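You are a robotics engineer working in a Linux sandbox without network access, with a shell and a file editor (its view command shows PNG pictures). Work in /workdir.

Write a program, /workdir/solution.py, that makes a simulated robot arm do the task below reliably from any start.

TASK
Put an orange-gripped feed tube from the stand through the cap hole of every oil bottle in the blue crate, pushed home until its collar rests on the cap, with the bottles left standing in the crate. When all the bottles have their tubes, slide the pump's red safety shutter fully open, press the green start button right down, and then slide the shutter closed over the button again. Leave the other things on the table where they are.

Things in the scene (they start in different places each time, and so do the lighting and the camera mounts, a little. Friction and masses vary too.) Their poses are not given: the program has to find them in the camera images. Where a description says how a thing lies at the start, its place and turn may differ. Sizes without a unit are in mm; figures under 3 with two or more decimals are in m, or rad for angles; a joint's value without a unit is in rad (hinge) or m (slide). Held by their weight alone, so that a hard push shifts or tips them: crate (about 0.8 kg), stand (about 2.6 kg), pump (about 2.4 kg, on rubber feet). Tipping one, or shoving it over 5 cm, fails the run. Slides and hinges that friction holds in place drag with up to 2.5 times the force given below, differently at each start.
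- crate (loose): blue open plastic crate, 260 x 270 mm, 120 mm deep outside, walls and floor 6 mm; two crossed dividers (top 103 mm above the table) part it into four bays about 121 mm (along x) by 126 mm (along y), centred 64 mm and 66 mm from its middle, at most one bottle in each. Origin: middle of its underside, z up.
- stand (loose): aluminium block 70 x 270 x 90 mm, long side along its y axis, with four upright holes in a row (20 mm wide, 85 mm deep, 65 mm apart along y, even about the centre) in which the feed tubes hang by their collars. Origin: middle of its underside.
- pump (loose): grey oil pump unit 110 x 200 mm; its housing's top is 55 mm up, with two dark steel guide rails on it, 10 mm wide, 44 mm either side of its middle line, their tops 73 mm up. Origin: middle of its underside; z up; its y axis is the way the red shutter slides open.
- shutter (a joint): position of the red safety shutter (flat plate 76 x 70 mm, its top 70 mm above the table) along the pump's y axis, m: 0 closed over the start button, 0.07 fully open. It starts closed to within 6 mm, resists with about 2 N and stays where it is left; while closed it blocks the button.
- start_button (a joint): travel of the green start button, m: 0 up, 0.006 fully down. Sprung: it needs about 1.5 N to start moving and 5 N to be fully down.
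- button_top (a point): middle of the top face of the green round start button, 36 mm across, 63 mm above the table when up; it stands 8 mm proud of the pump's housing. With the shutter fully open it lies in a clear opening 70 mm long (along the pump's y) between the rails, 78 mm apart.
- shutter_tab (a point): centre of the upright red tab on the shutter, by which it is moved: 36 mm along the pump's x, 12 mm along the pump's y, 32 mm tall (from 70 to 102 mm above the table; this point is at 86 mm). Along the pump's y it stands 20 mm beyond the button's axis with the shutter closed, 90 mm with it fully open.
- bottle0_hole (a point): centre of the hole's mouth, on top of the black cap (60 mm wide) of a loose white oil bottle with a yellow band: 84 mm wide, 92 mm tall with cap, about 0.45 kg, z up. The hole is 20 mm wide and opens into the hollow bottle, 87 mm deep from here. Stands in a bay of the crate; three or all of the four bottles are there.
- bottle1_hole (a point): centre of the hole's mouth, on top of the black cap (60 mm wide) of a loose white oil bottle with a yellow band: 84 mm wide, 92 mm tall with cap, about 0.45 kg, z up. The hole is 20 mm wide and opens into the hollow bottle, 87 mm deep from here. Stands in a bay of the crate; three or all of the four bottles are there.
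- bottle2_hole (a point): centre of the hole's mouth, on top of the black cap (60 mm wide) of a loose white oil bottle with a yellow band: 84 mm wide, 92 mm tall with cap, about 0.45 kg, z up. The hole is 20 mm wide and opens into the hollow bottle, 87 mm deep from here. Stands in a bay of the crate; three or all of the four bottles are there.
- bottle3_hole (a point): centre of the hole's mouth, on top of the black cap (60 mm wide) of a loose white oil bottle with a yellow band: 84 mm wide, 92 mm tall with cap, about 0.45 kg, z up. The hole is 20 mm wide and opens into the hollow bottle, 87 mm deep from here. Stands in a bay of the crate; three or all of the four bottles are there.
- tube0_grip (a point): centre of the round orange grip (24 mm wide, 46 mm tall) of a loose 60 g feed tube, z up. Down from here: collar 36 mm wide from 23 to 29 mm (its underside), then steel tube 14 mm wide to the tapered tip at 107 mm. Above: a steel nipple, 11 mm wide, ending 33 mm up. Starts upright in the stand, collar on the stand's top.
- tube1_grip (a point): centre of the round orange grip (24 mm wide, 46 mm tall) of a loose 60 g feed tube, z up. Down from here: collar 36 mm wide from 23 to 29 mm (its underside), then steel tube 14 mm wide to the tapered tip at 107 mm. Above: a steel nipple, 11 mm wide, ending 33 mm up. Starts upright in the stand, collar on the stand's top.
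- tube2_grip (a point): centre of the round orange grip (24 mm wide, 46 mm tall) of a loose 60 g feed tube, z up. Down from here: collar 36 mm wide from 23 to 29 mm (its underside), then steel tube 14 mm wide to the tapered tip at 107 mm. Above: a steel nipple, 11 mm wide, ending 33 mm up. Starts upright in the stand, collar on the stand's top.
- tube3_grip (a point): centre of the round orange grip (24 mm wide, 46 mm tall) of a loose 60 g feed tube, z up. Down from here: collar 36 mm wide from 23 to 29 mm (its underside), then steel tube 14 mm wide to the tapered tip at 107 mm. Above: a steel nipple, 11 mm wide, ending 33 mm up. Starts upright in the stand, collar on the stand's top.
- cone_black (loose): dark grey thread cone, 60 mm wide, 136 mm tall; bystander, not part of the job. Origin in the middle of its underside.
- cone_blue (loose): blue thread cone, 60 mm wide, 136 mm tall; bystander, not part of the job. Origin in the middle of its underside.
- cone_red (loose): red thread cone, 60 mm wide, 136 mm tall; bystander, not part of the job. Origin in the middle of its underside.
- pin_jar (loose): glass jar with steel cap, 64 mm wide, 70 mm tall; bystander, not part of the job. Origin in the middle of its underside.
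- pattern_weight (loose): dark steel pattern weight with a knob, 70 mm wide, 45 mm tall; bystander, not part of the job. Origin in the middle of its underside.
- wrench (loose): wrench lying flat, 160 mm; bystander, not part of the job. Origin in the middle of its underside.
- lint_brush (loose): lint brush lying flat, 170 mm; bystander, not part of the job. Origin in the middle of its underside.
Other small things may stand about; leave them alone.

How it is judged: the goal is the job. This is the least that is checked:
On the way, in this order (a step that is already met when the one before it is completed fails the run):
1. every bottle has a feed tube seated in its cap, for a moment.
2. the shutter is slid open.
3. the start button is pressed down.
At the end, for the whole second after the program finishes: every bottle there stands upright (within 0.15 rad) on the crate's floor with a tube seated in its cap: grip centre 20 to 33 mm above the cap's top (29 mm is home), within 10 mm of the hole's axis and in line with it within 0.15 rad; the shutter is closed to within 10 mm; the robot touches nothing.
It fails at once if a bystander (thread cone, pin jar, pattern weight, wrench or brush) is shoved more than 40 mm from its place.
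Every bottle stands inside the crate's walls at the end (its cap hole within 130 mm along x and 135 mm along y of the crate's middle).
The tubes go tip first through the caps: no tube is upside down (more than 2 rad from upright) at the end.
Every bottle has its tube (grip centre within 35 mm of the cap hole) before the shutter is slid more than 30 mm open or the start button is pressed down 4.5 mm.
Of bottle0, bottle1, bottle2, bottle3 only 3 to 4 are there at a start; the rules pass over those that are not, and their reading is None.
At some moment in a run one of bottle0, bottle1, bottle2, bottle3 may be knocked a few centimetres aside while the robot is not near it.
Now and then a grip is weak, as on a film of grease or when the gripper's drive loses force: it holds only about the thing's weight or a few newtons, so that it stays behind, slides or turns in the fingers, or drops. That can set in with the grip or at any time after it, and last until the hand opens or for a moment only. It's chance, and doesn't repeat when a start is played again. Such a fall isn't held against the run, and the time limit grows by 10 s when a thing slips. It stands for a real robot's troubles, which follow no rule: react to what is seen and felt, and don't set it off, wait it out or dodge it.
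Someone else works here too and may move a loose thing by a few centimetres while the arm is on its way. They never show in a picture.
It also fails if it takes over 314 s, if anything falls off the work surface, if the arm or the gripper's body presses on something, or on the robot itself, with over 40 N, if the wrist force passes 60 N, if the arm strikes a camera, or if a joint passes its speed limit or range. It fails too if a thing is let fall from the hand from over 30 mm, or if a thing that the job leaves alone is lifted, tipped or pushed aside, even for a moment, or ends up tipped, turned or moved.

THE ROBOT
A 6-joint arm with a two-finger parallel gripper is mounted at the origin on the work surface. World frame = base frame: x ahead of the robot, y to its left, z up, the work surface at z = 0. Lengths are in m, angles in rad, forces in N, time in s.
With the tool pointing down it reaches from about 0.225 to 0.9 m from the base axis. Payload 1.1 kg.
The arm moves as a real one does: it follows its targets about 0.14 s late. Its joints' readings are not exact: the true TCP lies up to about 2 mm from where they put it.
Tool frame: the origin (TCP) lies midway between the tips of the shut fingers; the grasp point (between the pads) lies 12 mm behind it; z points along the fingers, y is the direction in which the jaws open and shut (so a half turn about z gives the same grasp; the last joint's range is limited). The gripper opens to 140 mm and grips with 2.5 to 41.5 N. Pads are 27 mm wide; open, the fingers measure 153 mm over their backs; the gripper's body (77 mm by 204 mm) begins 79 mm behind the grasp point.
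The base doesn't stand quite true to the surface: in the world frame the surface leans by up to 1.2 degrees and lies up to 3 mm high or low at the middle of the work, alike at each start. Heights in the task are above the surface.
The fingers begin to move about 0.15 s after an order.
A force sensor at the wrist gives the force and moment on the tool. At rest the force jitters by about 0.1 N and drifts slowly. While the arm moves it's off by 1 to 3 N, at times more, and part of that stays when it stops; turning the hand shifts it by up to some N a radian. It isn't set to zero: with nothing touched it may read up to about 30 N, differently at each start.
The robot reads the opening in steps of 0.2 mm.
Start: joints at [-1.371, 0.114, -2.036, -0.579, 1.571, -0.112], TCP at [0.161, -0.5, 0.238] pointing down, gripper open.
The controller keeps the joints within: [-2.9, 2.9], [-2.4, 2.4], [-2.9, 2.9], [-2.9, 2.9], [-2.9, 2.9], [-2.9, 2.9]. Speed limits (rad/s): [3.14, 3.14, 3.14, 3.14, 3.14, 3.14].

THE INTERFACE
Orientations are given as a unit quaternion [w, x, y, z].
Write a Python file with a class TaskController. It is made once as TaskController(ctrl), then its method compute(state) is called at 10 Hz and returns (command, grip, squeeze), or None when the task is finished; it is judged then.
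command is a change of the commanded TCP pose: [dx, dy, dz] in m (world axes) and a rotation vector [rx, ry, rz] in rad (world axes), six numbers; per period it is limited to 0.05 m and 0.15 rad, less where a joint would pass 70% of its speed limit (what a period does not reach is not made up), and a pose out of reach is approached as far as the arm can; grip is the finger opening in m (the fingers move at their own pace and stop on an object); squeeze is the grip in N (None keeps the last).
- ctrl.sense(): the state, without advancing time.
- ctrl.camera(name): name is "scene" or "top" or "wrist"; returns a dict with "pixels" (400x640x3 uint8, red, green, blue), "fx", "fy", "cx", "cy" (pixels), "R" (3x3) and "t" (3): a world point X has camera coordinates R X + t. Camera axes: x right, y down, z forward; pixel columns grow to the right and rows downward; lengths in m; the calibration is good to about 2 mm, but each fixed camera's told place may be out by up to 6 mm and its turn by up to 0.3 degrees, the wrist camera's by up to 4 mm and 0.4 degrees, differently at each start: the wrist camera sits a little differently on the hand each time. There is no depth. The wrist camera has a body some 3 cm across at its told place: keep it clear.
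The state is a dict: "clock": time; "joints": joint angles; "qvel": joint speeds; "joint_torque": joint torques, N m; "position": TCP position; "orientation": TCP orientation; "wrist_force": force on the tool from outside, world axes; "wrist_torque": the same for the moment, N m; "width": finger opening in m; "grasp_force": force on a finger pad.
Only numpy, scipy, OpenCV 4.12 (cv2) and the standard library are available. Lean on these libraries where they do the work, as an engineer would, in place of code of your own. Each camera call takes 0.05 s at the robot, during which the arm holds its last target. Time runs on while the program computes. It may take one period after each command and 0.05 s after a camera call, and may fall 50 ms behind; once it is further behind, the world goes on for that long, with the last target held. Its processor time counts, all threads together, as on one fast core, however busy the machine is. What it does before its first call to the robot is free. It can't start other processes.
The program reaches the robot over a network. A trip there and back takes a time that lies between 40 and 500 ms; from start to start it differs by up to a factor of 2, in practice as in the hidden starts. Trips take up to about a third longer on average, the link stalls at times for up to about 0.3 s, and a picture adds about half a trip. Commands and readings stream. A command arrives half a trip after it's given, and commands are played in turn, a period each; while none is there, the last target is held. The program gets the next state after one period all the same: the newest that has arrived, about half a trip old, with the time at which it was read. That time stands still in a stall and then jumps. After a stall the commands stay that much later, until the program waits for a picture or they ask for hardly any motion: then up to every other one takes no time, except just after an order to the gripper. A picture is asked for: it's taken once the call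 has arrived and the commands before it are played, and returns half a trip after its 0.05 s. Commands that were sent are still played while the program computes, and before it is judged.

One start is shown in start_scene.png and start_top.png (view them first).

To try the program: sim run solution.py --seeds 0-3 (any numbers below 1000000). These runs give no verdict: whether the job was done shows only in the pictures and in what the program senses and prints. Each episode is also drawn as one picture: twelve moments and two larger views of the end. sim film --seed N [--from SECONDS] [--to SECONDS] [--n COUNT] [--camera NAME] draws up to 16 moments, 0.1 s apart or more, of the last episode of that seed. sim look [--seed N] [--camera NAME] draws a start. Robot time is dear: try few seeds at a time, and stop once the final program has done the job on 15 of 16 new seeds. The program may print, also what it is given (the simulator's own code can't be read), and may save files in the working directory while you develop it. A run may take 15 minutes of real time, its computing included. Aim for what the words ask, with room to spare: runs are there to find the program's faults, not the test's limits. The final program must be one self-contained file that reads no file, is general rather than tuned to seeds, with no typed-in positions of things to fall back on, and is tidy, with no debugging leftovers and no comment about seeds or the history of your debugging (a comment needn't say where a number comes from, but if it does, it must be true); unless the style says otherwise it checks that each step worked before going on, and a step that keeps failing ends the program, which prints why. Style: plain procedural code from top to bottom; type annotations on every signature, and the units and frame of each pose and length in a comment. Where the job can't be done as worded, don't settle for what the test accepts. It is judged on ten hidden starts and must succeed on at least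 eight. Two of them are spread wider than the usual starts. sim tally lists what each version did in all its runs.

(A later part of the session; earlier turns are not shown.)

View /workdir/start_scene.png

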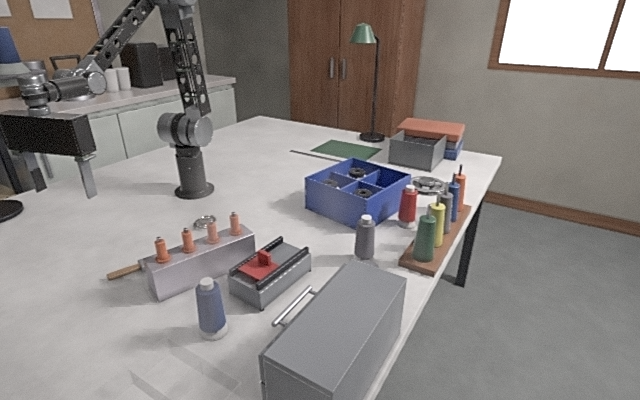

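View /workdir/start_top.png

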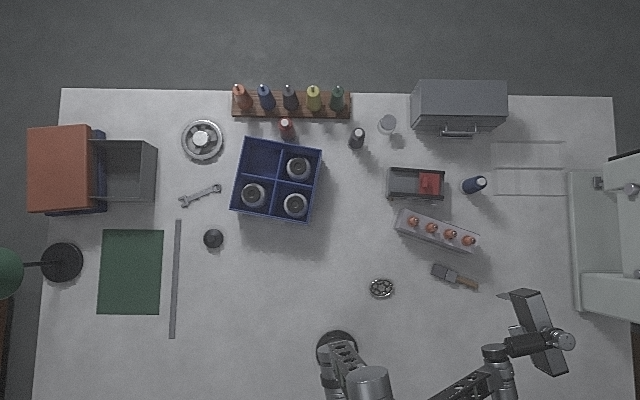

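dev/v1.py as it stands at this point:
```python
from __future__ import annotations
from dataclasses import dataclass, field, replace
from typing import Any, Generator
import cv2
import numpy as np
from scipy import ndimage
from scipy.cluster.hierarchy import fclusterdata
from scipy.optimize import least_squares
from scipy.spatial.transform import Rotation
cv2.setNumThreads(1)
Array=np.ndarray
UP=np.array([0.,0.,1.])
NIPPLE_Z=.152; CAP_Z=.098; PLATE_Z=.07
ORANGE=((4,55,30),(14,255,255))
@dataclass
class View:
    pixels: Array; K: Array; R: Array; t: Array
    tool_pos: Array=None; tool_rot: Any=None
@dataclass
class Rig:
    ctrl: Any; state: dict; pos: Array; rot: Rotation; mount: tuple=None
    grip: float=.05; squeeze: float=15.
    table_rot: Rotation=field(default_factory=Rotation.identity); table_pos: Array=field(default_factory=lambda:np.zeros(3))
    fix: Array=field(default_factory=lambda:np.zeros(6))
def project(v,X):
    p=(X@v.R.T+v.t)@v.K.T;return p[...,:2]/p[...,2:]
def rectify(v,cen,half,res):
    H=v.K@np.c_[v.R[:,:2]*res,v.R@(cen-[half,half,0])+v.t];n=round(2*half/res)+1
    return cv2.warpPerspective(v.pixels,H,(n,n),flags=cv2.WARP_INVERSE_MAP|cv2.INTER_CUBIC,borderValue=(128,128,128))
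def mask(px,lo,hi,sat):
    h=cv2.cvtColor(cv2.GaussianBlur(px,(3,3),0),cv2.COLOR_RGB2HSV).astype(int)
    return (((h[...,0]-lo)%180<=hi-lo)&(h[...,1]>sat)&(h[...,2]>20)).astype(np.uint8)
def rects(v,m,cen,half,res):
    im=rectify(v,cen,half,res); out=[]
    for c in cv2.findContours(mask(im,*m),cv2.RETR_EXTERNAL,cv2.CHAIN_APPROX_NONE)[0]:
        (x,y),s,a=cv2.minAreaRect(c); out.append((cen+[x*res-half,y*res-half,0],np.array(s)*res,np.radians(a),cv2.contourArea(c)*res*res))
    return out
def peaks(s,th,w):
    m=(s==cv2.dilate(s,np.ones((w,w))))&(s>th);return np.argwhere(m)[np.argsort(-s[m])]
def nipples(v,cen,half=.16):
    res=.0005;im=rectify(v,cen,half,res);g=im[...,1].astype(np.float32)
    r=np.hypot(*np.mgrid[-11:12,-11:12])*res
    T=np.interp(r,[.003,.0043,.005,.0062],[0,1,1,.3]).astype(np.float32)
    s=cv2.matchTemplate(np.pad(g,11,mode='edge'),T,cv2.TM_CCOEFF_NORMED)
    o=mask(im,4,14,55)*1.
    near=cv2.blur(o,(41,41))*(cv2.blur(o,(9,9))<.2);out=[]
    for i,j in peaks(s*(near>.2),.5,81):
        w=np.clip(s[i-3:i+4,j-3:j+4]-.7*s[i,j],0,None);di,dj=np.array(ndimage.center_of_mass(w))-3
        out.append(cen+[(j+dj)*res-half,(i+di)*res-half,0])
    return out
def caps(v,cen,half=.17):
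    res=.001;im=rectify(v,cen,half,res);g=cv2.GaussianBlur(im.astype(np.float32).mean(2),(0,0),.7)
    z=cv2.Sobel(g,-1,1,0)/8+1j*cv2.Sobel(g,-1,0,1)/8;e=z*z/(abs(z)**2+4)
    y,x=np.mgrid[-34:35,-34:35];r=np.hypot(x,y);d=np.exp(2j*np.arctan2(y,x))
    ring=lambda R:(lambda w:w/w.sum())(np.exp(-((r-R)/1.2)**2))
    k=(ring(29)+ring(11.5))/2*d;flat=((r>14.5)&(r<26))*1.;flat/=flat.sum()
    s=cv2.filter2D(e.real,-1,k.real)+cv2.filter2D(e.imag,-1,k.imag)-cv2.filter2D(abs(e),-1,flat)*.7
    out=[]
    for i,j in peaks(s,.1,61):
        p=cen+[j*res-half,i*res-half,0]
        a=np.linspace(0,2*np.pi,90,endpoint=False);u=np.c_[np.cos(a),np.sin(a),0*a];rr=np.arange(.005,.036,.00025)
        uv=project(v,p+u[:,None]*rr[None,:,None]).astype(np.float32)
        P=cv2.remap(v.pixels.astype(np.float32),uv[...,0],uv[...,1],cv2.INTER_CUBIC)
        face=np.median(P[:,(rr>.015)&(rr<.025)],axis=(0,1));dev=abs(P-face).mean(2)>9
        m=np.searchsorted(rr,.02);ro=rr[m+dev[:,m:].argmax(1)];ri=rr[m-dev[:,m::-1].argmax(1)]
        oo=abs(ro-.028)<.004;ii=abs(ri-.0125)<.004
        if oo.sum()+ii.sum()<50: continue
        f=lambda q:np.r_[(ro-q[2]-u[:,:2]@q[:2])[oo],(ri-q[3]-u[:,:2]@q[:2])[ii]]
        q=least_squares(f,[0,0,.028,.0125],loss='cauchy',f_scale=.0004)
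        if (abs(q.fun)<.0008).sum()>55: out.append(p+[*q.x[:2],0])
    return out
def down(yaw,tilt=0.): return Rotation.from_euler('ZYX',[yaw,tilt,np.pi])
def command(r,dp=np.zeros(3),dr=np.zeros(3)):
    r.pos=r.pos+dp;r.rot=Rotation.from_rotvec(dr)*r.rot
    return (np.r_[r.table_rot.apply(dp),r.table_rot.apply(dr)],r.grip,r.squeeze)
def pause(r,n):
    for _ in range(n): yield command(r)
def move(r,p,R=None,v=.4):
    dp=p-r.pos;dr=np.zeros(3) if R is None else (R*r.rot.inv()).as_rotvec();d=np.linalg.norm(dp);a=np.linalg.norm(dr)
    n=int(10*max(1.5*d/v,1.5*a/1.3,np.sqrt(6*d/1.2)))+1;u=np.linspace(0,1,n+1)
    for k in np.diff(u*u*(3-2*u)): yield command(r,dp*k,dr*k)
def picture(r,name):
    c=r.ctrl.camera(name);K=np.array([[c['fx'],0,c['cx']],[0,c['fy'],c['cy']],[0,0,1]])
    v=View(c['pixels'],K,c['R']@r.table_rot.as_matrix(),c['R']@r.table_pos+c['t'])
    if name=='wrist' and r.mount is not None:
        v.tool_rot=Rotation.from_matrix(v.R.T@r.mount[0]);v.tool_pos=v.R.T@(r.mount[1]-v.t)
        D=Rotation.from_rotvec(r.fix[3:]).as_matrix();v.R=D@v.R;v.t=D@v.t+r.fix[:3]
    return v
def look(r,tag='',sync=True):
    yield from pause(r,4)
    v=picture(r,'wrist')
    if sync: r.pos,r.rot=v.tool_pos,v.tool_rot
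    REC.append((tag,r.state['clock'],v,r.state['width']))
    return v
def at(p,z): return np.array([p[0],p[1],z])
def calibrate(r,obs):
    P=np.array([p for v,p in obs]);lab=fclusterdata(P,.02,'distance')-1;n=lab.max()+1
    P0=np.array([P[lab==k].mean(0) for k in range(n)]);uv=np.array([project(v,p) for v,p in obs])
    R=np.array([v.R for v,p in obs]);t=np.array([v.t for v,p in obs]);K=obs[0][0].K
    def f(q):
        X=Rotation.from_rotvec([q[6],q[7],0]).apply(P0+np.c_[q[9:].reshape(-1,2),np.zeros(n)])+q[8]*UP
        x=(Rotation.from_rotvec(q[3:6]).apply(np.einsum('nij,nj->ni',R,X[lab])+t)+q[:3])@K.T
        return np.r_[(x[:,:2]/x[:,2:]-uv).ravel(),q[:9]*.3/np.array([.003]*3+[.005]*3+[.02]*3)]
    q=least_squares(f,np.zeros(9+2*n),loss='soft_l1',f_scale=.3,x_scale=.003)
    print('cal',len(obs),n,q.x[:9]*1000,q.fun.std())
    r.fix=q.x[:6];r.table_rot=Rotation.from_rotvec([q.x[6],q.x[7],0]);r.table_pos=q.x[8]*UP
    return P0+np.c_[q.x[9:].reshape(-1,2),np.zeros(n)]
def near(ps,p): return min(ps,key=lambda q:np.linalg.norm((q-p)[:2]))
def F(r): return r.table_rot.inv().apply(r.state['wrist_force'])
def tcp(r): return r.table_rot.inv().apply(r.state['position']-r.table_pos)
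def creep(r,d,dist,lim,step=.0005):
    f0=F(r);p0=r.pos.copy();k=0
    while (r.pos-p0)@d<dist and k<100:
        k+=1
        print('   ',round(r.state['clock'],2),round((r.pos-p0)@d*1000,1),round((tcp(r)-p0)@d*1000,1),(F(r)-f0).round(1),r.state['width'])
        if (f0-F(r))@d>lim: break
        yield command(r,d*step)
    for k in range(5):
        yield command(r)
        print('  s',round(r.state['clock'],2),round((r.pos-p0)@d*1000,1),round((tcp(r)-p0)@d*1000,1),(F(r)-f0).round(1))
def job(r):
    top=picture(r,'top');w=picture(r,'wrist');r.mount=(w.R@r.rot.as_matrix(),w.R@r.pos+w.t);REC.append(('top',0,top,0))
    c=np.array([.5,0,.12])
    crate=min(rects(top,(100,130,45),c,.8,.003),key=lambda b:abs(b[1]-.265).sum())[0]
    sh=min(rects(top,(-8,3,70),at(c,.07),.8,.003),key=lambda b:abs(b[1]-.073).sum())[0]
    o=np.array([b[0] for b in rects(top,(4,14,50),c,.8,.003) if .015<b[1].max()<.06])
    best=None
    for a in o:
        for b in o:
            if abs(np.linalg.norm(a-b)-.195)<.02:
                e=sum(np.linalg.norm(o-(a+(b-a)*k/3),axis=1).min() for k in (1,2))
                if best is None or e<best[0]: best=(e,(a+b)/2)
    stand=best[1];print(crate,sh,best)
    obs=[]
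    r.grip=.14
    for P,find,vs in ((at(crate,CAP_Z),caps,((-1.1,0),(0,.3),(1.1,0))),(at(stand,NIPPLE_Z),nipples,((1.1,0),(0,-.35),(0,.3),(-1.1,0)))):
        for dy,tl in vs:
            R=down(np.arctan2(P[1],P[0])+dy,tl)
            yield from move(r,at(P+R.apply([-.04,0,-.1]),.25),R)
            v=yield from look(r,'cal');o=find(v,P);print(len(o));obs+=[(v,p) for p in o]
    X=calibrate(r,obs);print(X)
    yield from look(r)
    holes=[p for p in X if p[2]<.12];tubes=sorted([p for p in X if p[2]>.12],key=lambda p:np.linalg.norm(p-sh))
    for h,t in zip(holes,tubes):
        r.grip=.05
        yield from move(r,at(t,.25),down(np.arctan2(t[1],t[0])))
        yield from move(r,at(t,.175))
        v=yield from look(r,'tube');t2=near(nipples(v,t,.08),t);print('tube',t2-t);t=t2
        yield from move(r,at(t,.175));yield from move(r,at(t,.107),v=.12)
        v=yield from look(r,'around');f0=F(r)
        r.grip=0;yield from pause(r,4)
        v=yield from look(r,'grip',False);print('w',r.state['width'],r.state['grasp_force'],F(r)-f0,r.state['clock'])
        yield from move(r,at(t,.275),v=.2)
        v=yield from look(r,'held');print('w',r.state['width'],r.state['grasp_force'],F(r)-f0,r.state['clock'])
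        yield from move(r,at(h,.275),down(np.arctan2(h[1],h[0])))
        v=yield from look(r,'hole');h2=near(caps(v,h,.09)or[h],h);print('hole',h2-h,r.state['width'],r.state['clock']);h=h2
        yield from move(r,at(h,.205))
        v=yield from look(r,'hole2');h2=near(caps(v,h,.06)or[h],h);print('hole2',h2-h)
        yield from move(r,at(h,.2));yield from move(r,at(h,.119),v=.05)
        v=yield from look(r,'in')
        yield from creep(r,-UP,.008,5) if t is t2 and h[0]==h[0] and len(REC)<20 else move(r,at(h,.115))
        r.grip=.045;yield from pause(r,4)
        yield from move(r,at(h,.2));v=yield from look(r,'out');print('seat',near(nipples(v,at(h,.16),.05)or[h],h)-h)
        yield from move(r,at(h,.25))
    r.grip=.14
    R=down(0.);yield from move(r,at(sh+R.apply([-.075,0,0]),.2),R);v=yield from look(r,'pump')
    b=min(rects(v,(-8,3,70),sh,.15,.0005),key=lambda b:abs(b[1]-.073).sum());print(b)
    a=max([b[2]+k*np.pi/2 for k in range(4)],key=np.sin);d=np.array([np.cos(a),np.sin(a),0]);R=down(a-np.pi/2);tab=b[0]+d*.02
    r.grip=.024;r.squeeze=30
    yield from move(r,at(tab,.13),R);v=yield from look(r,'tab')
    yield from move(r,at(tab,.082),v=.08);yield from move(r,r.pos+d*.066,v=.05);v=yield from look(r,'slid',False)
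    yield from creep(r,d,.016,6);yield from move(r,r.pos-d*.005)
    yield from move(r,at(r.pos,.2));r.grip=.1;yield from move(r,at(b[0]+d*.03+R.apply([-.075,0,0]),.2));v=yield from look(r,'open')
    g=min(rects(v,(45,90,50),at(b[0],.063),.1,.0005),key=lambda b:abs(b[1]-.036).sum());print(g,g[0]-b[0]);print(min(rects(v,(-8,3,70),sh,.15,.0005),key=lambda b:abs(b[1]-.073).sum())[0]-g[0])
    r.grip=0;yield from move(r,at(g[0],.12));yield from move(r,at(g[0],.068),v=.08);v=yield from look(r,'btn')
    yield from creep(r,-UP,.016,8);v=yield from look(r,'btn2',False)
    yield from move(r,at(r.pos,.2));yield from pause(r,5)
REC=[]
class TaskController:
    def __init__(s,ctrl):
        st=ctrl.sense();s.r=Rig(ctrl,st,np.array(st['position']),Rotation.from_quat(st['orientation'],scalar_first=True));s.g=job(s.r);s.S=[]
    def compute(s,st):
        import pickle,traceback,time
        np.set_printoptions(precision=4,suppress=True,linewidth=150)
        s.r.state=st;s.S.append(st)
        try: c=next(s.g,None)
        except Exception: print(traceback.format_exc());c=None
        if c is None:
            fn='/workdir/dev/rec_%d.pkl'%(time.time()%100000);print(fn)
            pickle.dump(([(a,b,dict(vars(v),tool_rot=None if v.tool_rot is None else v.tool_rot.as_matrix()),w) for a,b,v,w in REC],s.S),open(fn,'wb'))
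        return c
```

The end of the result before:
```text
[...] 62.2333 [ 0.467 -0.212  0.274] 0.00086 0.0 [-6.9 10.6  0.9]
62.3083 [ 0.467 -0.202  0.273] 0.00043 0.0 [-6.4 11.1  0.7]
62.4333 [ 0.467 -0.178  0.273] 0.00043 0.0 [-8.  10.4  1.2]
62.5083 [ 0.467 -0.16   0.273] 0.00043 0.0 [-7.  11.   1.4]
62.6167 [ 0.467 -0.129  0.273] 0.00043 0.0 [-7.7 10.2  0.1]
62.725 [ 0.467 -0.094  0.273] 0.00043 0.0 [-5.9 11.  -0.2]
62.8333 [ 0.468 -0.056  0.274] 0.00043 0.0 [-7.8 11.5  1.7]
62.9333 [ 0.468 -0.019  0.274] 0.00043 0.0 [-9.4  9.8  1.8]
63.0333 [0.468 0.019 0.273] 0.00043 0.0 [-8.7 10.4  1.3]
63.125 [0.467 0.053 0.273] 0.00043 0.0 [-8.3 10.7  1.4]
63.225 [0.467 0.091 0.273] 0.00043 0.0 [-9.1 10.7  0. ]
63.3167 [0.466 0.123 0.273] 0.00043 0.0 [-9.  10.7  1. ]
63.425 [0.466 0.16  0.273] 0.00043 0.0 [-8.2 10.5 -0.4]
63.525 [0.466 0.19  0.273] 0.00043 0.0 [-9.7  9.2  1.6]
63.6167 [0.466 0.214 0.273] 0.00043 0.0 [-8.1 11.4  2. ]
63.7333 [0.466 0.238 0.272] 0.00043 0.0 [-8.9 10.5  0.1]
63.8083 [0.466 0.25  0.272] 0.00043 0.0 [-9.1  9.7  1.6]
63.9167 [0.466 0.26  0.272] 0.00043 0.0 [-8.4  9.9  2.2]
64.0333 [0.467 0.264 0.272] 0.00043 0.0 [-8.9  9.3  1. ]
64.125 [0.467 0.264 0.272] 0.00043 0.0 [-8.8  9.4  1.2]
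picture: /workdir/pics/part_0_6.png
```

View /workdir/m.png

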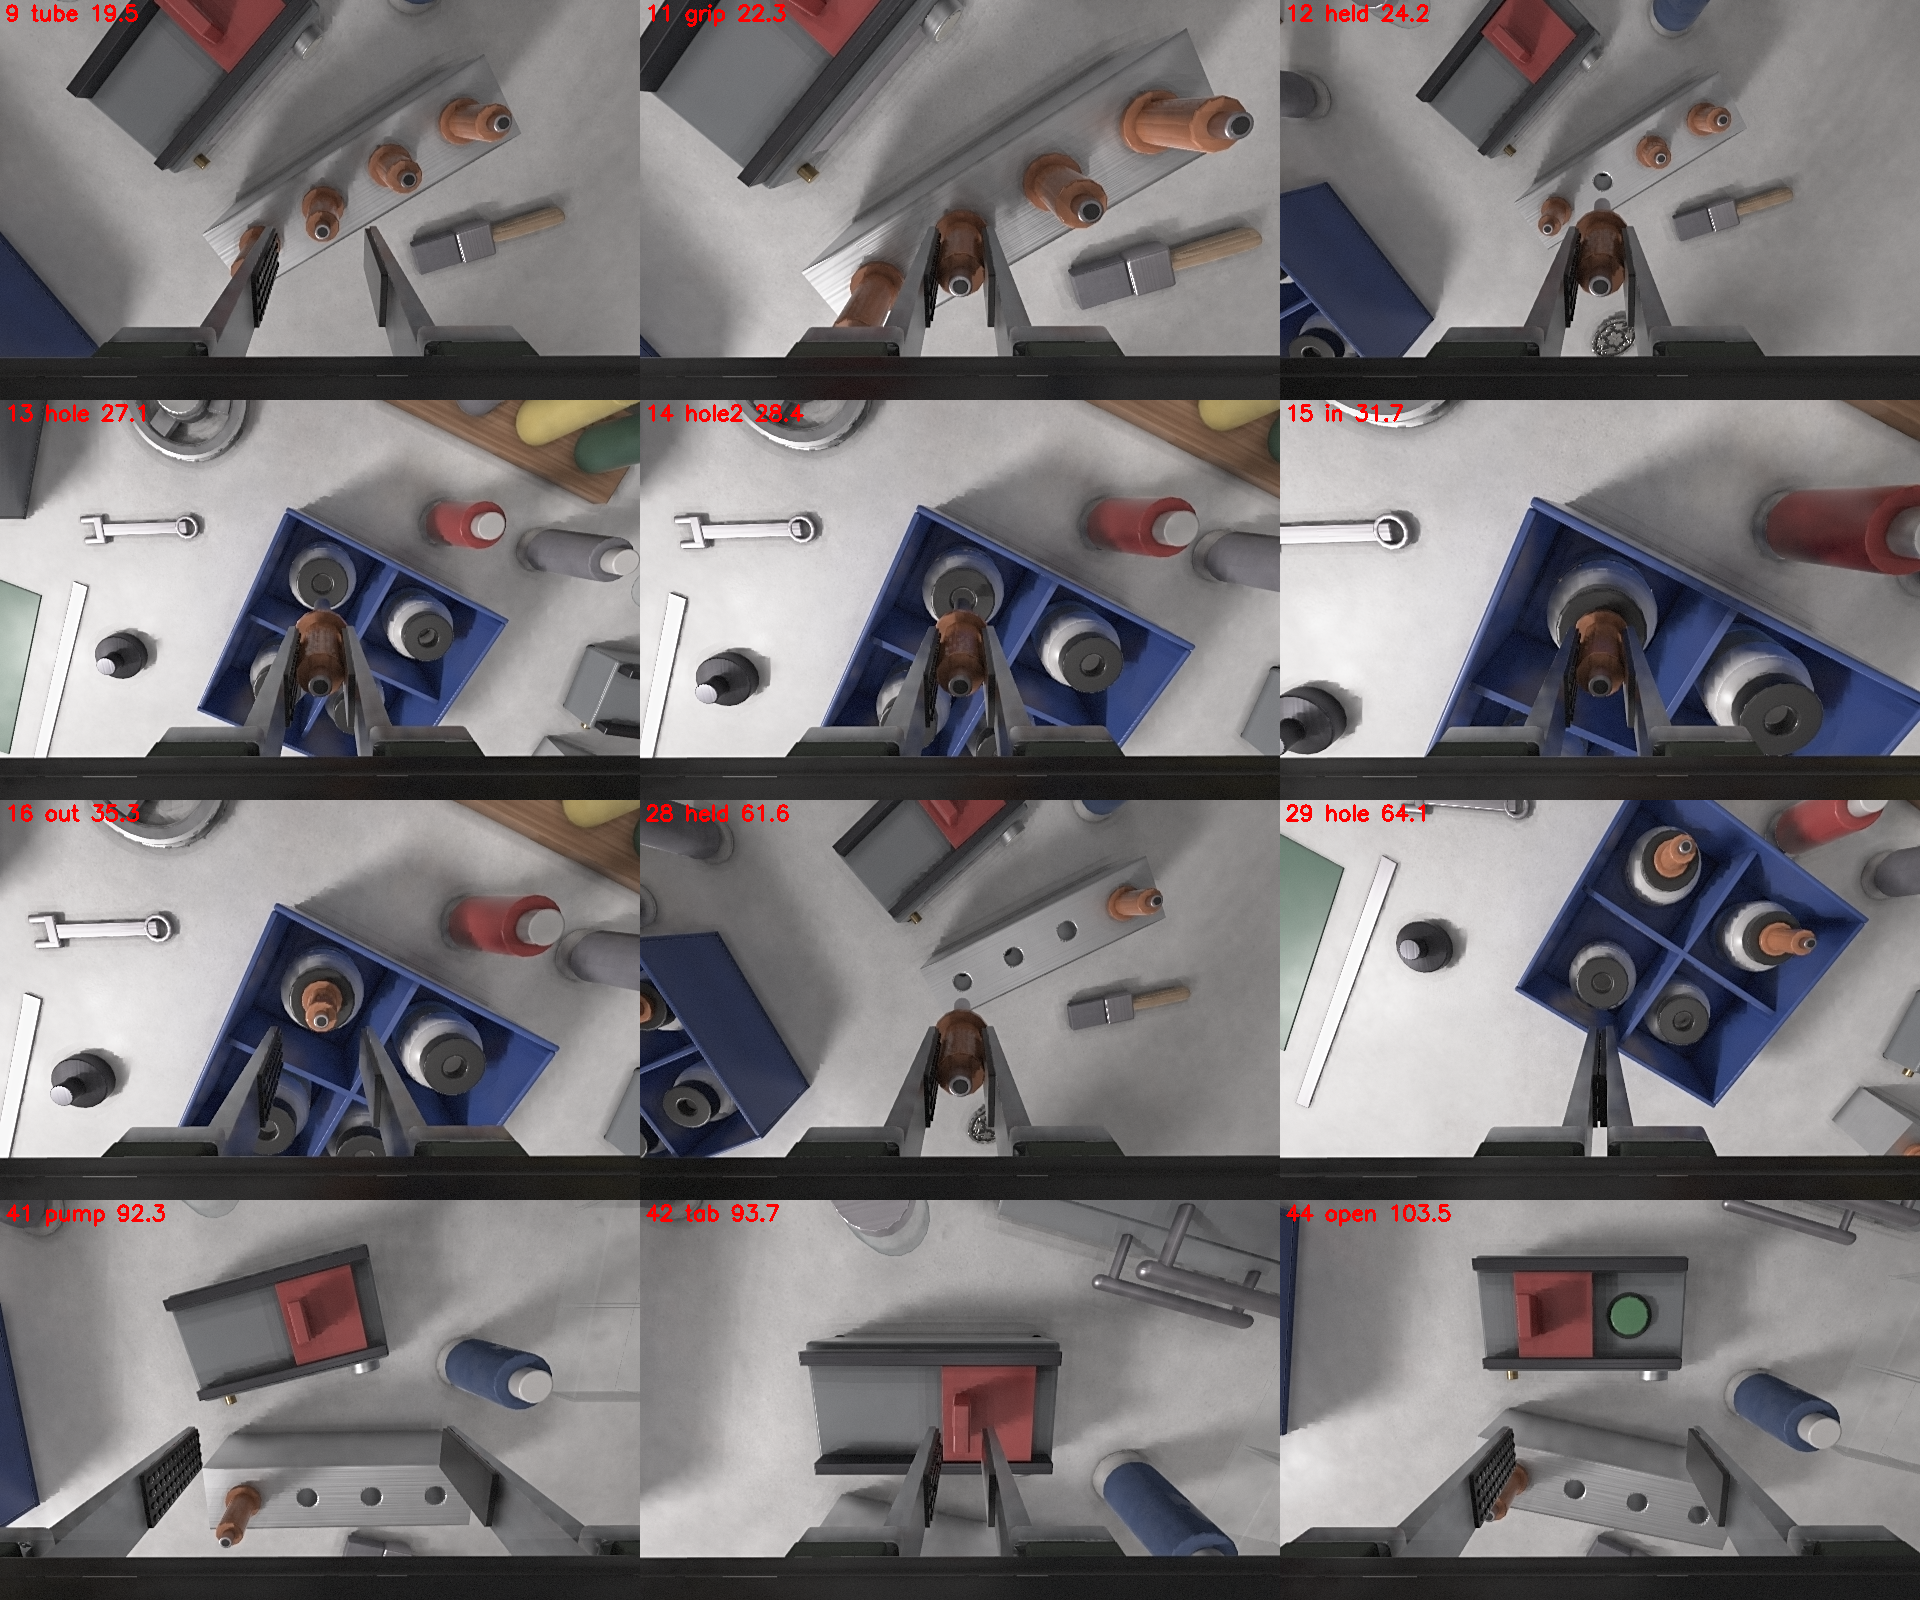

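```bash
cd /workdir; cat > dev/a3.py <<'E'
import pickle,numpy as np,cv2
from scipy.spatial.transform import Rotation as Rot
np.set_printoptions(precision=4,suppress=True,linewidth=150)
L,S=pickle.load(open('dev/rec_14981.pkl','rb'))
for s in S[::2]:
  if 94.5<s['clock']<102.5: print(s['clock'],s['position'].round(4),s['wrist_force'].round(1),s['wrist_torque'].round(2))
J=np.array([s['joints'] for s in S]);P=np.array([s['position'] for s in S]);R=Rot.from_quat([s['orientation'] for s in S],scalar_first=True)
R1=Rot.from_euler('z',J[:,0]);p=R1.inv().apply(P);Rl=R1.inv()*R
E=(Rl*Rot.from_euler('x',np.pi).inv()).as_euler('YXZ')
a=J[:,1];b=a-J[:,2];c=b+J[:,3]
print(np.c_[E,c-np.pi/2,J[:,4]-np.pi/2,J[:,5]][30:170:10])
z=Rl.apply([0,0,1])
A=[];y=[]
for i in range(len(J)):
    s,co=np.sin,np.cos
    A+=[[1,0,0,s(a[i]),co(a[i]),s(b[i]),co(b[i]),s(c[i]),z[i,0]],[0,1,0,0,0,0,0,0,z[i,1]],[0,0,1,co(a[i]),-s(a[i]),co(b[i]),-s(b[i]),co(c[i]),z[i,2]]];y+=list(p[i])
x=np.linalg.lstsq(np.array(A),y,rcond=None);print(x[0],np.sqrt(x[1]/len(y)))
E
python3 dev/a3.py; for s in 10 11 12 13 14 15 16 17 18 19 20 21; do sim look --seed $s --camera top >/dev/null; done;  python3 -c "
import cv2,numpy as np
I=[cv2.imread(f'pics/look_{i}.png')[50:330,140:560] for i in range(9,21)]
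cv2.imwrite('m.png',np.vstack([np.hstack(I[i:i+4]) for i in range(0,12,4)]))"
```

View /workdir/m.png

```text
94.675 [ 0.6423 -0.2842  0.114 ] [-8.4 10.2  1.9] [ 0.27  0.27 -0.42]
94.8667 [ 0.6421 -0.2839  0.0991] [-8.9 10.   0.3] [ 0.27  0.28 -0.43]
95.075 [ 0.642  -0.2837  0.0858] [-9.1 10.1  1.5] [ 0.27  0.27 -0.43]
95.2667 [ 0.6421 -0.2835  0.0816] [-8.6 10.1  1.4] [ 0.26  0.27 -0.43]
95.4667 [ 0.6415 -0.2811  0.0806] [-8.7 10.1  1.3] [ 0.27  0.27 -0.42]
95.675 [ 0.6401 -0.2767  0.081 ] [-6.5  6.8 -1.7] [-0.36 -0.23 -0.44]
95.8667 [ 0.6382 -0.2694  0.081 ] [-6.1  6.2 -2.6] [-0.37 -0.21 -0.44]
96.075 [ 0.6358 -0.2597  0.081 ] [-5.6  6.2 -2.1] [-0.39 -0.14 -0.44]
96.275 [ 0.6334 -0.2501  0.0809] [-7.   6.1 -2.8] [-0.39 -0.1  -0.45]
96.475 [ 0.6311 -0.2408  0.081 ] [-7.3  5.8 -2.4] [-0.43  0.04 -0.46]
96.675 [ 0.629  -0.2324  0.081 ] [-7.3  6.7 -2.6] [-0.42  0.07 -0.46]
96.8667 [ 0.6274 -0.2258  0.081 ] [-7.9  6.8 -2.8] [-0.43  0.1  -0.47]
97.075 [ 0.6263 -0.2212  0.0809] [-7.5  6.5 -3.1] [-0.42  0.11 -0.45]
97.2667 [ 0.6259 -0.2199  0.0809] [-7.4  6.3 -3. ] [-0.41  0.14 -0.45]
97.7167 [ 0.6259 -0.2198  0.0809] [-7.6  6.1 -2.7] [-0.41  0.18 -0.45]
97.9167 [ 0.626  -0.2196  0.0812] [-7.9  6.1 -2.4] [-0.45  0.23 -0.46]
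98.05 [ 0.6259 -0.219   0.0812] [-7.9  6.1 -1.7] [-0.46  0.24 -0.46]
98.325 [ 0.6256 -0.2179  0.0812] [-8.3  6.1 -1.1] [-0.47  0.28 -0.47]
98.525 [ 0.6255 -0.2175  0.0812] [-8.1  5.9 -0.9] [-0.48  0.28 -0.46]
98.725 [ 0.6252 -0.2165  0.0812] [-8.3  5.9 -0.6] [-0.5   0.29 -0.46]
98.925 [ 0.625  -0.2155  0.0812] [-8.5  6.3 -0.6] [-0.49  0.29 -0.47]
99.1167 [ 0.6248 -0.2146  0.0811] [-8.4  6.  -0. ] [-0.5   0.3  -0.47]
99.3 [ 0.6246 -0.2137  0.0811] [-8.3  6.3 -0. ] [-0.5   0.29 -0.46]
99.525 [ 0.6243 -0.2129  0.0811] [-6.9  4.2 -1.4] [-0.84  0.02 -0.47]
99.7167 [ 0.6243 -0.2128  0.0811] [-5.5  2.8 -3. ] [-1.1  -0.29 -0.45]
99.9083 [ 0.624  -0.212   0.0811] [-5.7  2.8 -3. ] [-1.12 -0.25 -0.44]
100.1167 [ 0.6236 -0.2111  0.0811] [-6.   2.4 -2.8] [-1.16 -0.21 -0.43]
100.325 [ 0.6233 -0.2101  0.0811] [-6.2  2.3 -2.7] [-1.17 -0.18 -0.43]
100.5083 [ 0.6231 -0.2093  0.0811] [-5.8  2.6 -2.5] [-1.18 -0.16 -0.42]
100.65 [ 0.6229 -0.2086  0.0811] [-6.   2.4 -2.5] [-1.18 -0.15 -0.42]
100.9083 [ 0.6226 -0.2074  0.0811] [-6.2  2.4 -2.6] [-1.19 -0.15 -0.42]
101.1 [ 0.6224 -0.2067  0.0811] [-6.2  2.5 -2.8] [-1.2  -0.14 -0.42]
101.3167 [ 0.6222 -0.2059  0.0811] [-6.6  2.3 -3. ] [-1.18 -0.13 -0.43]
101.5167 [ 0.6221 -0.2058  0.0811] [-6.8  2.3 -2.9] [-1.2  -0.13 -0.43]
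101.7167 [ 0.6223 -0.2059  0.0811] [-10.1   7.5   0.6] [-0.26  0.6  -0.47]
101.925 [ 0.623  -0.206   0.0886] [-9.  10.2 -0.3] [ 0.29  0.26 -0.43]
102.1083 [ 0.6236 -0.2071  0.1191] [-8.8  9.5  1.7] [ 0.27  0.27 -0.42]
102.3083 [ 0.624  -0.2073  0.1618] [-9.8 10.2  2.5] [ 0.28  0.27 -0.42]
[[-0.0023 -0.0016 -0.9988 -0.0023 -0.0016  0.9988]
 [ 0.0227  0.0084 -0.957   0.0227  0.0084  0.957 ]
 [ 0.2851 -0.018   0.0306  0.2851 -0.018  -0.0306]
 [ 0.2278 -0.0518  0.3602  0.2278 -0.0518 -0.3602]
 [ 0.0023 -0.0018  1.2625  0.0023 -0.0018 -1.2625]
 [-0.0005  0.0001  1.263  -0.0005  0.0001 -1.263 ]
 [-0.0023  0.      1.281  -0.0023  0.     -1.281 ]
 [-0.0419  0.0319  1.1212 -0.0419  0.0319 -1.1212]
 [-0.3211  0.0619  0.2203 -0.3211  0.0619 -0.2203]
 [ 0.1124 -0.011   0.1035  0.1124 -0.011  -0.1035]
 [ 0.2712 -0.0097 -0.0257  0.2712 -0.0097  0.0257]
 [ 0.0262  0.0127 -0.9507  0.0262  0.0127  0.9507]
 [ 0.0005  0.001  -1.0453  0.0005  0.001   1.0453]
 [-0.0063 -0.0007 -0.0836 -0.0063 -0.0007  0.0836]]
[-0.      0.0587  0.2455  0.4368 -0.      0.3802 -0.      0.1538  0.233 ] [0.]
```

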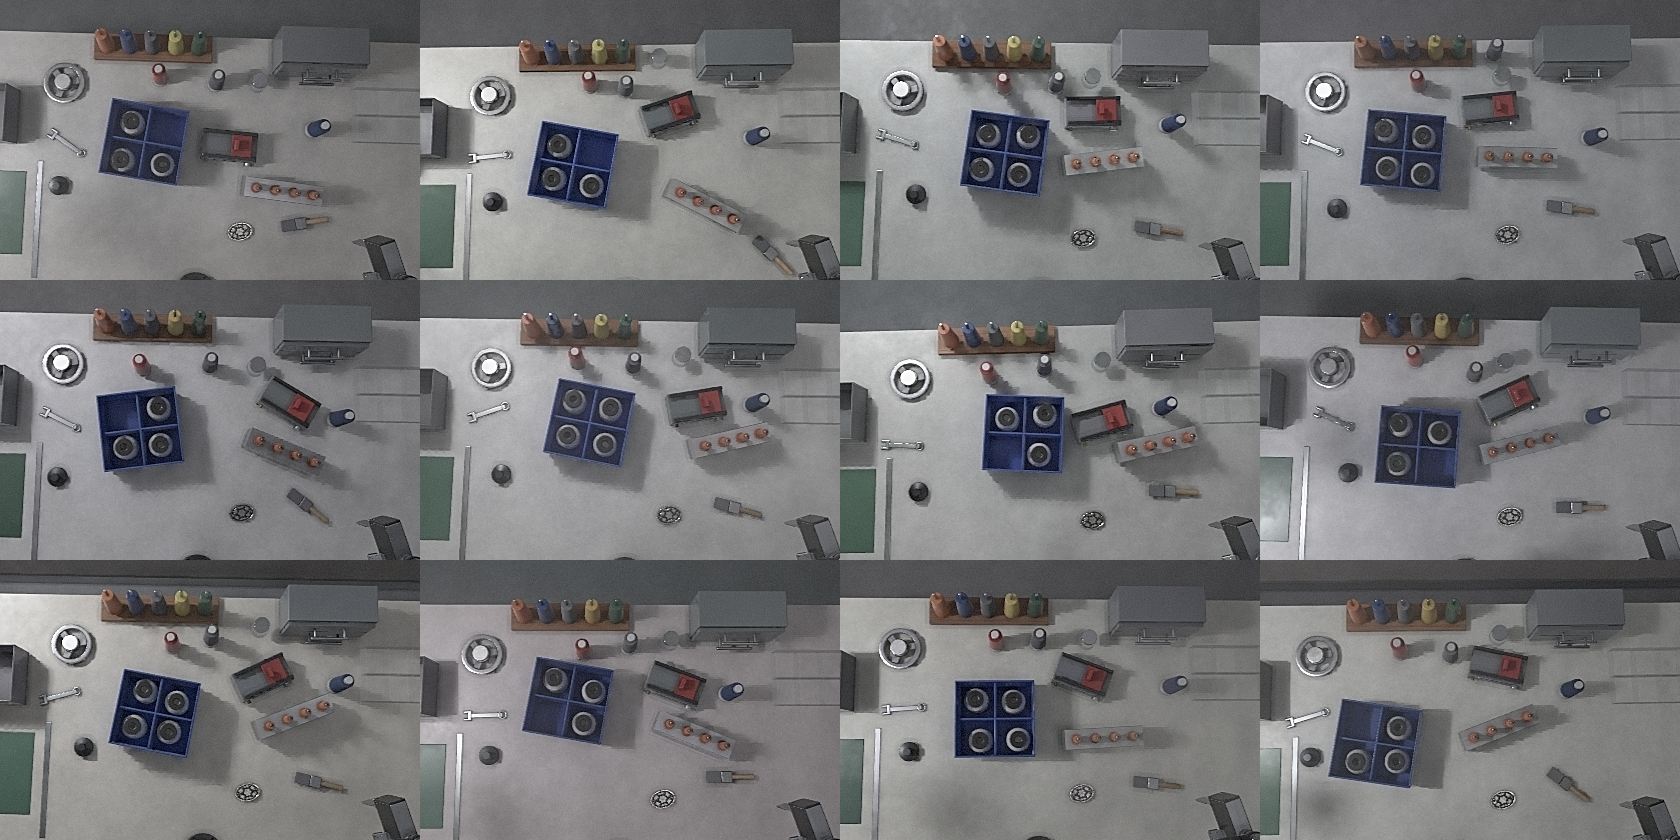

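```bash
cd /workdir; cat > solution.py <<'E'
"""Put a feed tube into every oil bottle, then start the pump under its safety shutter.

Units are m, rad, N and s; px are pixels. Frames:
  world  the robot's base frame, in which the interface speaks.
  table  the world frame leaned and lifted so that the work surface is z = 0. It is measured
         by calibrate(); until then it is taken to be the world frame.
  tool   origin at the TCP, z along the fingers, y along the jaws, x towards the wrist camera.
Steps that take time are generators which yield one command per control period.
"""
from __future__ import annotations

from collections.abc import Generator
from dataclasses import dataclass, field
from itertools import combinations, product
from typing import Any

import cv2
import numpy as np
from numpy import ndarray as Array
from scipy import ndimage
from scipy.cluster.hierarchy import fclusterdata
from scipy.optimize import least_squares
from scipy.spatial.transform import Rotation

Command = tuple[Array, float, float]  # pose change (m, rad, world), opening (m), squeeze (N)
Colour = tuple[int, int, int]  # first hue, last hue, least saturation, on OpenCV's HSV scales

PERIOD = 0.1  # s
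UP = np.array([0.0, 0.0, 1.0])
STILL = np.zeros(3)
ORANGE, RED, GREEN, BLUE = (4, 14, 55), (-10, 3, 70), (45, 90, 50), (100, 130, 45)

# Heights above the surface (m, table frame).
STAND_Z, CAP_Z, RIM_Z, DIVIDER_Z, SHOULDER_Z = 0.090, 0.098, 0.120, 0.103, 0.084
PLATE_Z, RAIL_Z, TAB_TOP_Z, BUTTON_Z = 0.070, 0.073, 0.102, 0.063
CLUTTER_Z = 0.145  # clears the tallest bystander
TRAVEL_Z = 0.275  # TCP height at which a carried tube clears the standing ones

# A tube's parts: from, to (along its axis from the grip centre, nipple positive), radius (m).
GRIP, COLLAR = (-0.023, 0.023, 0.012), (-0.029, -0.023, 0.018)
NIPPLE, SHAFT = (0.023, 0.033, 0.0055), (-0.107, -0.029, 0.007)
HOME = -COLLAR[0]  # m, grip centre above the face on which the collar rests
TIP = -SHAFT[0]  # m, tip below the grip centre
STOCK_NIPPLE_Z = STAND_Z + HOME + NIPPLE[1]  # m, table frame
TUBE_COUNT = 4

# Other sizes (m).
CRATE_SIZE, BAY_OFFSET = (0.260, 0.270), (0.064, 0.066)
STAND_PITCH = 0.065
PLATE_SIZE, BUTTON_SIZE = (0.070, 0.076), (0.036, 0.036)
SHUTTER_STROKE, BUTTON_STROKE = 0.070, 0.006
TAB_OFFSET, TAB_THICKNESS = 0.020, 0.012  # along the slide, from the plate's middle

# The arm (m; the last three rad).
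PAD_DEPTH = 0.012  # grasp point behind the TCP
WRIST_BEHIND, WRIST_LINK, ARM_OFFSET = 0.233, 0.154, 0.059  # TCP to joint 5, 5 to 4, sideways
ROLL_LIMIT = 2.7  # of joint 6, with a margin
MAX_TILT = 0.9  # of the tool from straight down
CAMERA_DOWN = -0.26  # tool tilt at which the wrist camera looks straight down

# The map of clutter: a square on the table frame's x-y plane (m).
MAP_CENTRE, MAP_HALF, MAP_STEP = np.array([0.4, 0.0, 0.0]), 0.81, 0.003


class StepFailed(Exception):
    """A step keeps failing; the message says why."""


@dataclass
class View:
    """A picture; a table point X (m) is seen at the pixel K (R X + t)."""
    pixels: Array
    K: Array
    R: Array
    t: Array


@dataclass
class Patch:
    """The tightest rectangle round a patch of one colour (table frame)."""
    centre: Array  # m
    size: Array  # m, short side first
    yaw: float  # rad, direction of the short side


@dataclass
class Tube:
    """A tube's pose: in the table frame, or in the tool frame where it is called `held`."""
    centre: Array  # m, middle of the grip
    axis: Array  # unit vector from tip to nipple


@dataclass
class Scene:
    """What was last seen (m and rad, table frame)."""
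    crate: Patch
    stand: Array  # middle of the row of nipples
    stand_yaw: float  # direction across the row
    plate: Array  # middle of the shutter's plate
    slide: Array  # unit vector along which the shutter opens
    clutter: Array = field(default_factory=list)  # map: true where something else stands
    clear_spot: Array = field(default_factory=list)  # free place on the surface
    bottles: list[Array] = field(default_factory=list)  # cap holes of all bottles
    holes: list[Array] = field(default_factory=list)  # cap holes that are still open
    seated: list[Array] = field(default_factory=list)  # grip centres of the tubes in bottles
    stock: list[Array] = field(default_factory=list)  # grip centres of the tubes in the stand


@dataclass
class Rig:
    """The robot, what it has been told to do, and its calibration."""
    ctrl: Any
    state: dict[str, Any]
    pos: Array  # m, commanded TCP, table frame
    rot: Rotation  # commanded tool attitude, table frame
    mount_R: Array  # a tool point X (m) has told wrist camera coordinates mount_R X + mount_t
    mount_t: Array
    opening: float = 0.14  # m
    squeeze: float = 15.0  # N
    mount_fix: Array = field(default_factory=STILL.repeat(2).copy)  # m, rad, camera frame
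    table_rot: Rotation = field(default_factory=Rotation.identity)  # table frame in the world
    table_pos: Array = field(default_factory=STILL.copy)  # m, world frame


# ---------------------------------------------------------------------------------- geometry

def at_height(point: Array, z: float) -> Array:
    """The point (m, table frame) moved to the height z (m)."""
    return np.array([point[0], point[1], z])


def heading(yaw: float) -> Array:
    """Level unit vector in the direction yaw (rad, table frame)."""
    return np.array([np.cos(yaw), np.sin(yaw), 0.0])


def azimuth(vector: Array) -> float:
    """Direction (rad) of a vector in the table frame, seen from above."""
    return float(np.arctan2(vector[1], vector[0]))


def apart(a: Array, b: Array) -> float:
    """Level distance (m) between two points (m, table frame)."""
    return float(np.hypot(a[0] - b[0], a[1] - b[1]))


def nearest(points: list[Array], to: Array) -> int:
    """Index of the point at the least level distance from `to` (m, table frame)."""
    return int(np.argmin([apart(point, to) for point in points]))


def facing_out(yaw: float, period: float, point: Array) -> float:
    """Of yaw + n period (rad), the one that points most away from the base at point (m, table)."""
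    return yaw + period * round((azimuth(point) - yaw) / period)


def down(yaw: float, tilt: float = 0.0) -> Rotation:
    """Tool attitude (table frame): down, x towards yaw, its body leaning that way by tilt (rad)."""
    return Rotation.from_euler("ZYX", [yaw, tilt, np.pi])


def pitch_of(held: Tube) -> float:
    """The tool tilt (rad) at which the held tube (tool frame) is upright."""
    return float(np.arctan2(-held.axis[0], -held.axis[2]))


def tube_frame(axis: Array, side: Array) -> Array:
    """Rotation matrix with z along the axis and y as near to `side` as can be (same frame)."""
    x = np.cross(side, axis)
    x /= np.linalg.norm(x)
    return np.column_stack([x, np.cross(axis, x), axis])


def bays(crate: Patch) -> list[Array]:
    """Middles of the crate's four bays at the height of the caps (m, table frame)."""
    x, y = heading(crate.yaw) * BAY_OFFSET[0], heading(crate.yaw + np.pi / 2) * BAY_OFFSET[1]
    return [at_height(crate.centre + i * x + j * y, CAP_Z) for i, j in product((-1, 1), repeat=2)]


def in_a_bay(crate: Patch, point: Array) -> bool:
    """Whether a bottle in the crate could have its axis at the point (m, table frame)."""
    return any(apart(point, bay) < 0.04 for bay in bays(crate))


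# ------------------------------------------------------------------------------------ vision

def project(view: View, points: Array) -> Array:
    """Pixels (px) at which points (m, table frame) are seen."""
    seen = (points @ view.R.T + view.t) @ view.K.T
    return seen[..., :2] / seen[..., 2:]


def eye(view: View) -> Array:
    """Where the camera is (m, table frame)."""
    return -view.R.T @ view.t


def sight(view: View, pixel: Array) -> Array:
    """Unit vector (table frame) along which a pixel (px) looks."""
    ray = view.R.T @ np.linalg.solve(view.K, [pixel[0], pixel[1], 1.0])
    return ray / np.linalg.norm(ray)


def rectify(view: View, centre: Array, half: float, step: float) -> Array:
    """The level square centre +- half (m, table frame) as a picture, step m to a pixel."""
    corner = centre - [half, half, 0.0]
    homography = view.K @ np.column_stack([view.R[:, :2] * step, view.R @ corner + view.t])
    side = round(2 * half / step) + 1
    return cv2.warpPerspective(view.pixels, homography, (side, side), borderValue=(128,) * 3,
                               flags=cv2.WARP_INVERSE_MAP | cv2.INTER_CUBIC)


def sample(view: View, points: Array) -> Array:
    """The colours seen at a two-dimensional grid of points (m, table frame)."""
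    pixels = project(view, points).astype(np.float32)
    return cv2.remap(view.pixels.astype(np.float32), pixels, None, cv2.INTER_CUBIC)


def colour_mask(pixels: Array, colour: Colour) -> Array:
    """1 where a picture has the colour, 0 elsewhere."""
    first, last, saturation = colour
    hsv = cv2.cvtColor(cv2.GaussianBlur(pixels, (3, 3), 0), cv2.COLOR_RGB2HSV).astype(int)
    in_hue = (hsv[..., 0] - first) % 180 <= last - first
    return (in_hue & (hsv[..., 1] > saturation) & (hsv[..., 2] > 15)).astype(np.uint8)


def peaks(score: Array, least: float, window: int) -> Array:
    """Rows and columns of the maxima above `least` that are the highest in a window (px)."""
    return np.argwhere((score == cv2.dilate(score, np.ones((window, window)))) & (score > least))


def find_patches(view: View, colour: Colour, centre: Array, half: float,
                 step: float) -> list[Patch]:
    """Patches of a colour on the level square centre +- half, resolved to step (m, table)."""
    mask = colour_mask(rectify(view, centre, half, step), colour)
    patches = []
    for contour in cv2.findContours(mask, cv2.RETR_EXTERNAL, cv2.CHAIN_APPROX_SIMPLE)[0]:
        (x, y), size, degrees = cv2.minAreaRect(contour)
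        yaw = np.radians(degrees) + (np.pi / 2 if size[0] > size[1] else 0.0)
        patches.append(Patch(centre + [x * step - half, y * step - half, 0.0],
                             np.sort(size) * step, yaw))
    return patches


def best_sized(patches: list[Patch], size: tuple[float, float]) -> Patch | None:
    """The patch whose sides best match size (m), if they do so within a quarter."""
    errors = [np.abs(patch.size / size - 1).max() for patch in patches]
    return patches[np.argmin(errors)] if errors and min(errors) < 0.25 else None


def find_tube_row(top: View) -> tuple[Array, float] | None:
    """Middle (m) of the four evenly spaced grips and the direction across them (rad; table)."""
    patches = find_patches(top, ORANGE, at_height(MAP_CENTRE, STAND_Z + HOME), MAP_HALF, MAP_STEP)
    spots = np.array([patch.centre for patch in patches if 0.012 < patch.size[1] < 0.065])
    row, least = None, 0.04
    for a, b in combinations(spots, 2):
        error = abs(apart(a, b) - 3 * STAND_PITCH)
        error += sum(np.linalg.norm(spots - a - (b - a) * k / 3, axis=1).min() for k in (1, 2))
        if error < least:
            row, least = (at_height((a + b) / 2, STOCK_NIPPLE_Z), azimuth(b - a) + np.pi / 2), error
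    return row


def find_slide(view: View, plate: Patch) -> Array:
    """Unit vector (table frame) in which the rails run on beyond the closed shutter's plate."""
    along = np.linspace(0.045, 0.110, 20)[:, None, None]  # m from the plate's middle
    across = np.array([0.032, 0.044, 0.056])[None, :, None]  # m: housing, rail, beside it
    directions = [heading(plate.yaw + k * np.pi / 2) for k in range(4)]
    contrast = []
    for direction in directions:
        rails = []
        for side in (np.cross(UP, direction), np.cross(direction, UP)):
            grid = at_height(plate.centre, RAIL_Z) + along * direction + across * side
            inner, rail, outer = np.median(sample(view, grid).mean(axis=2), axis=0)
            rails.append((abs(inner - rail) + max(outer - rail, 0.0)) / (rail + 1))
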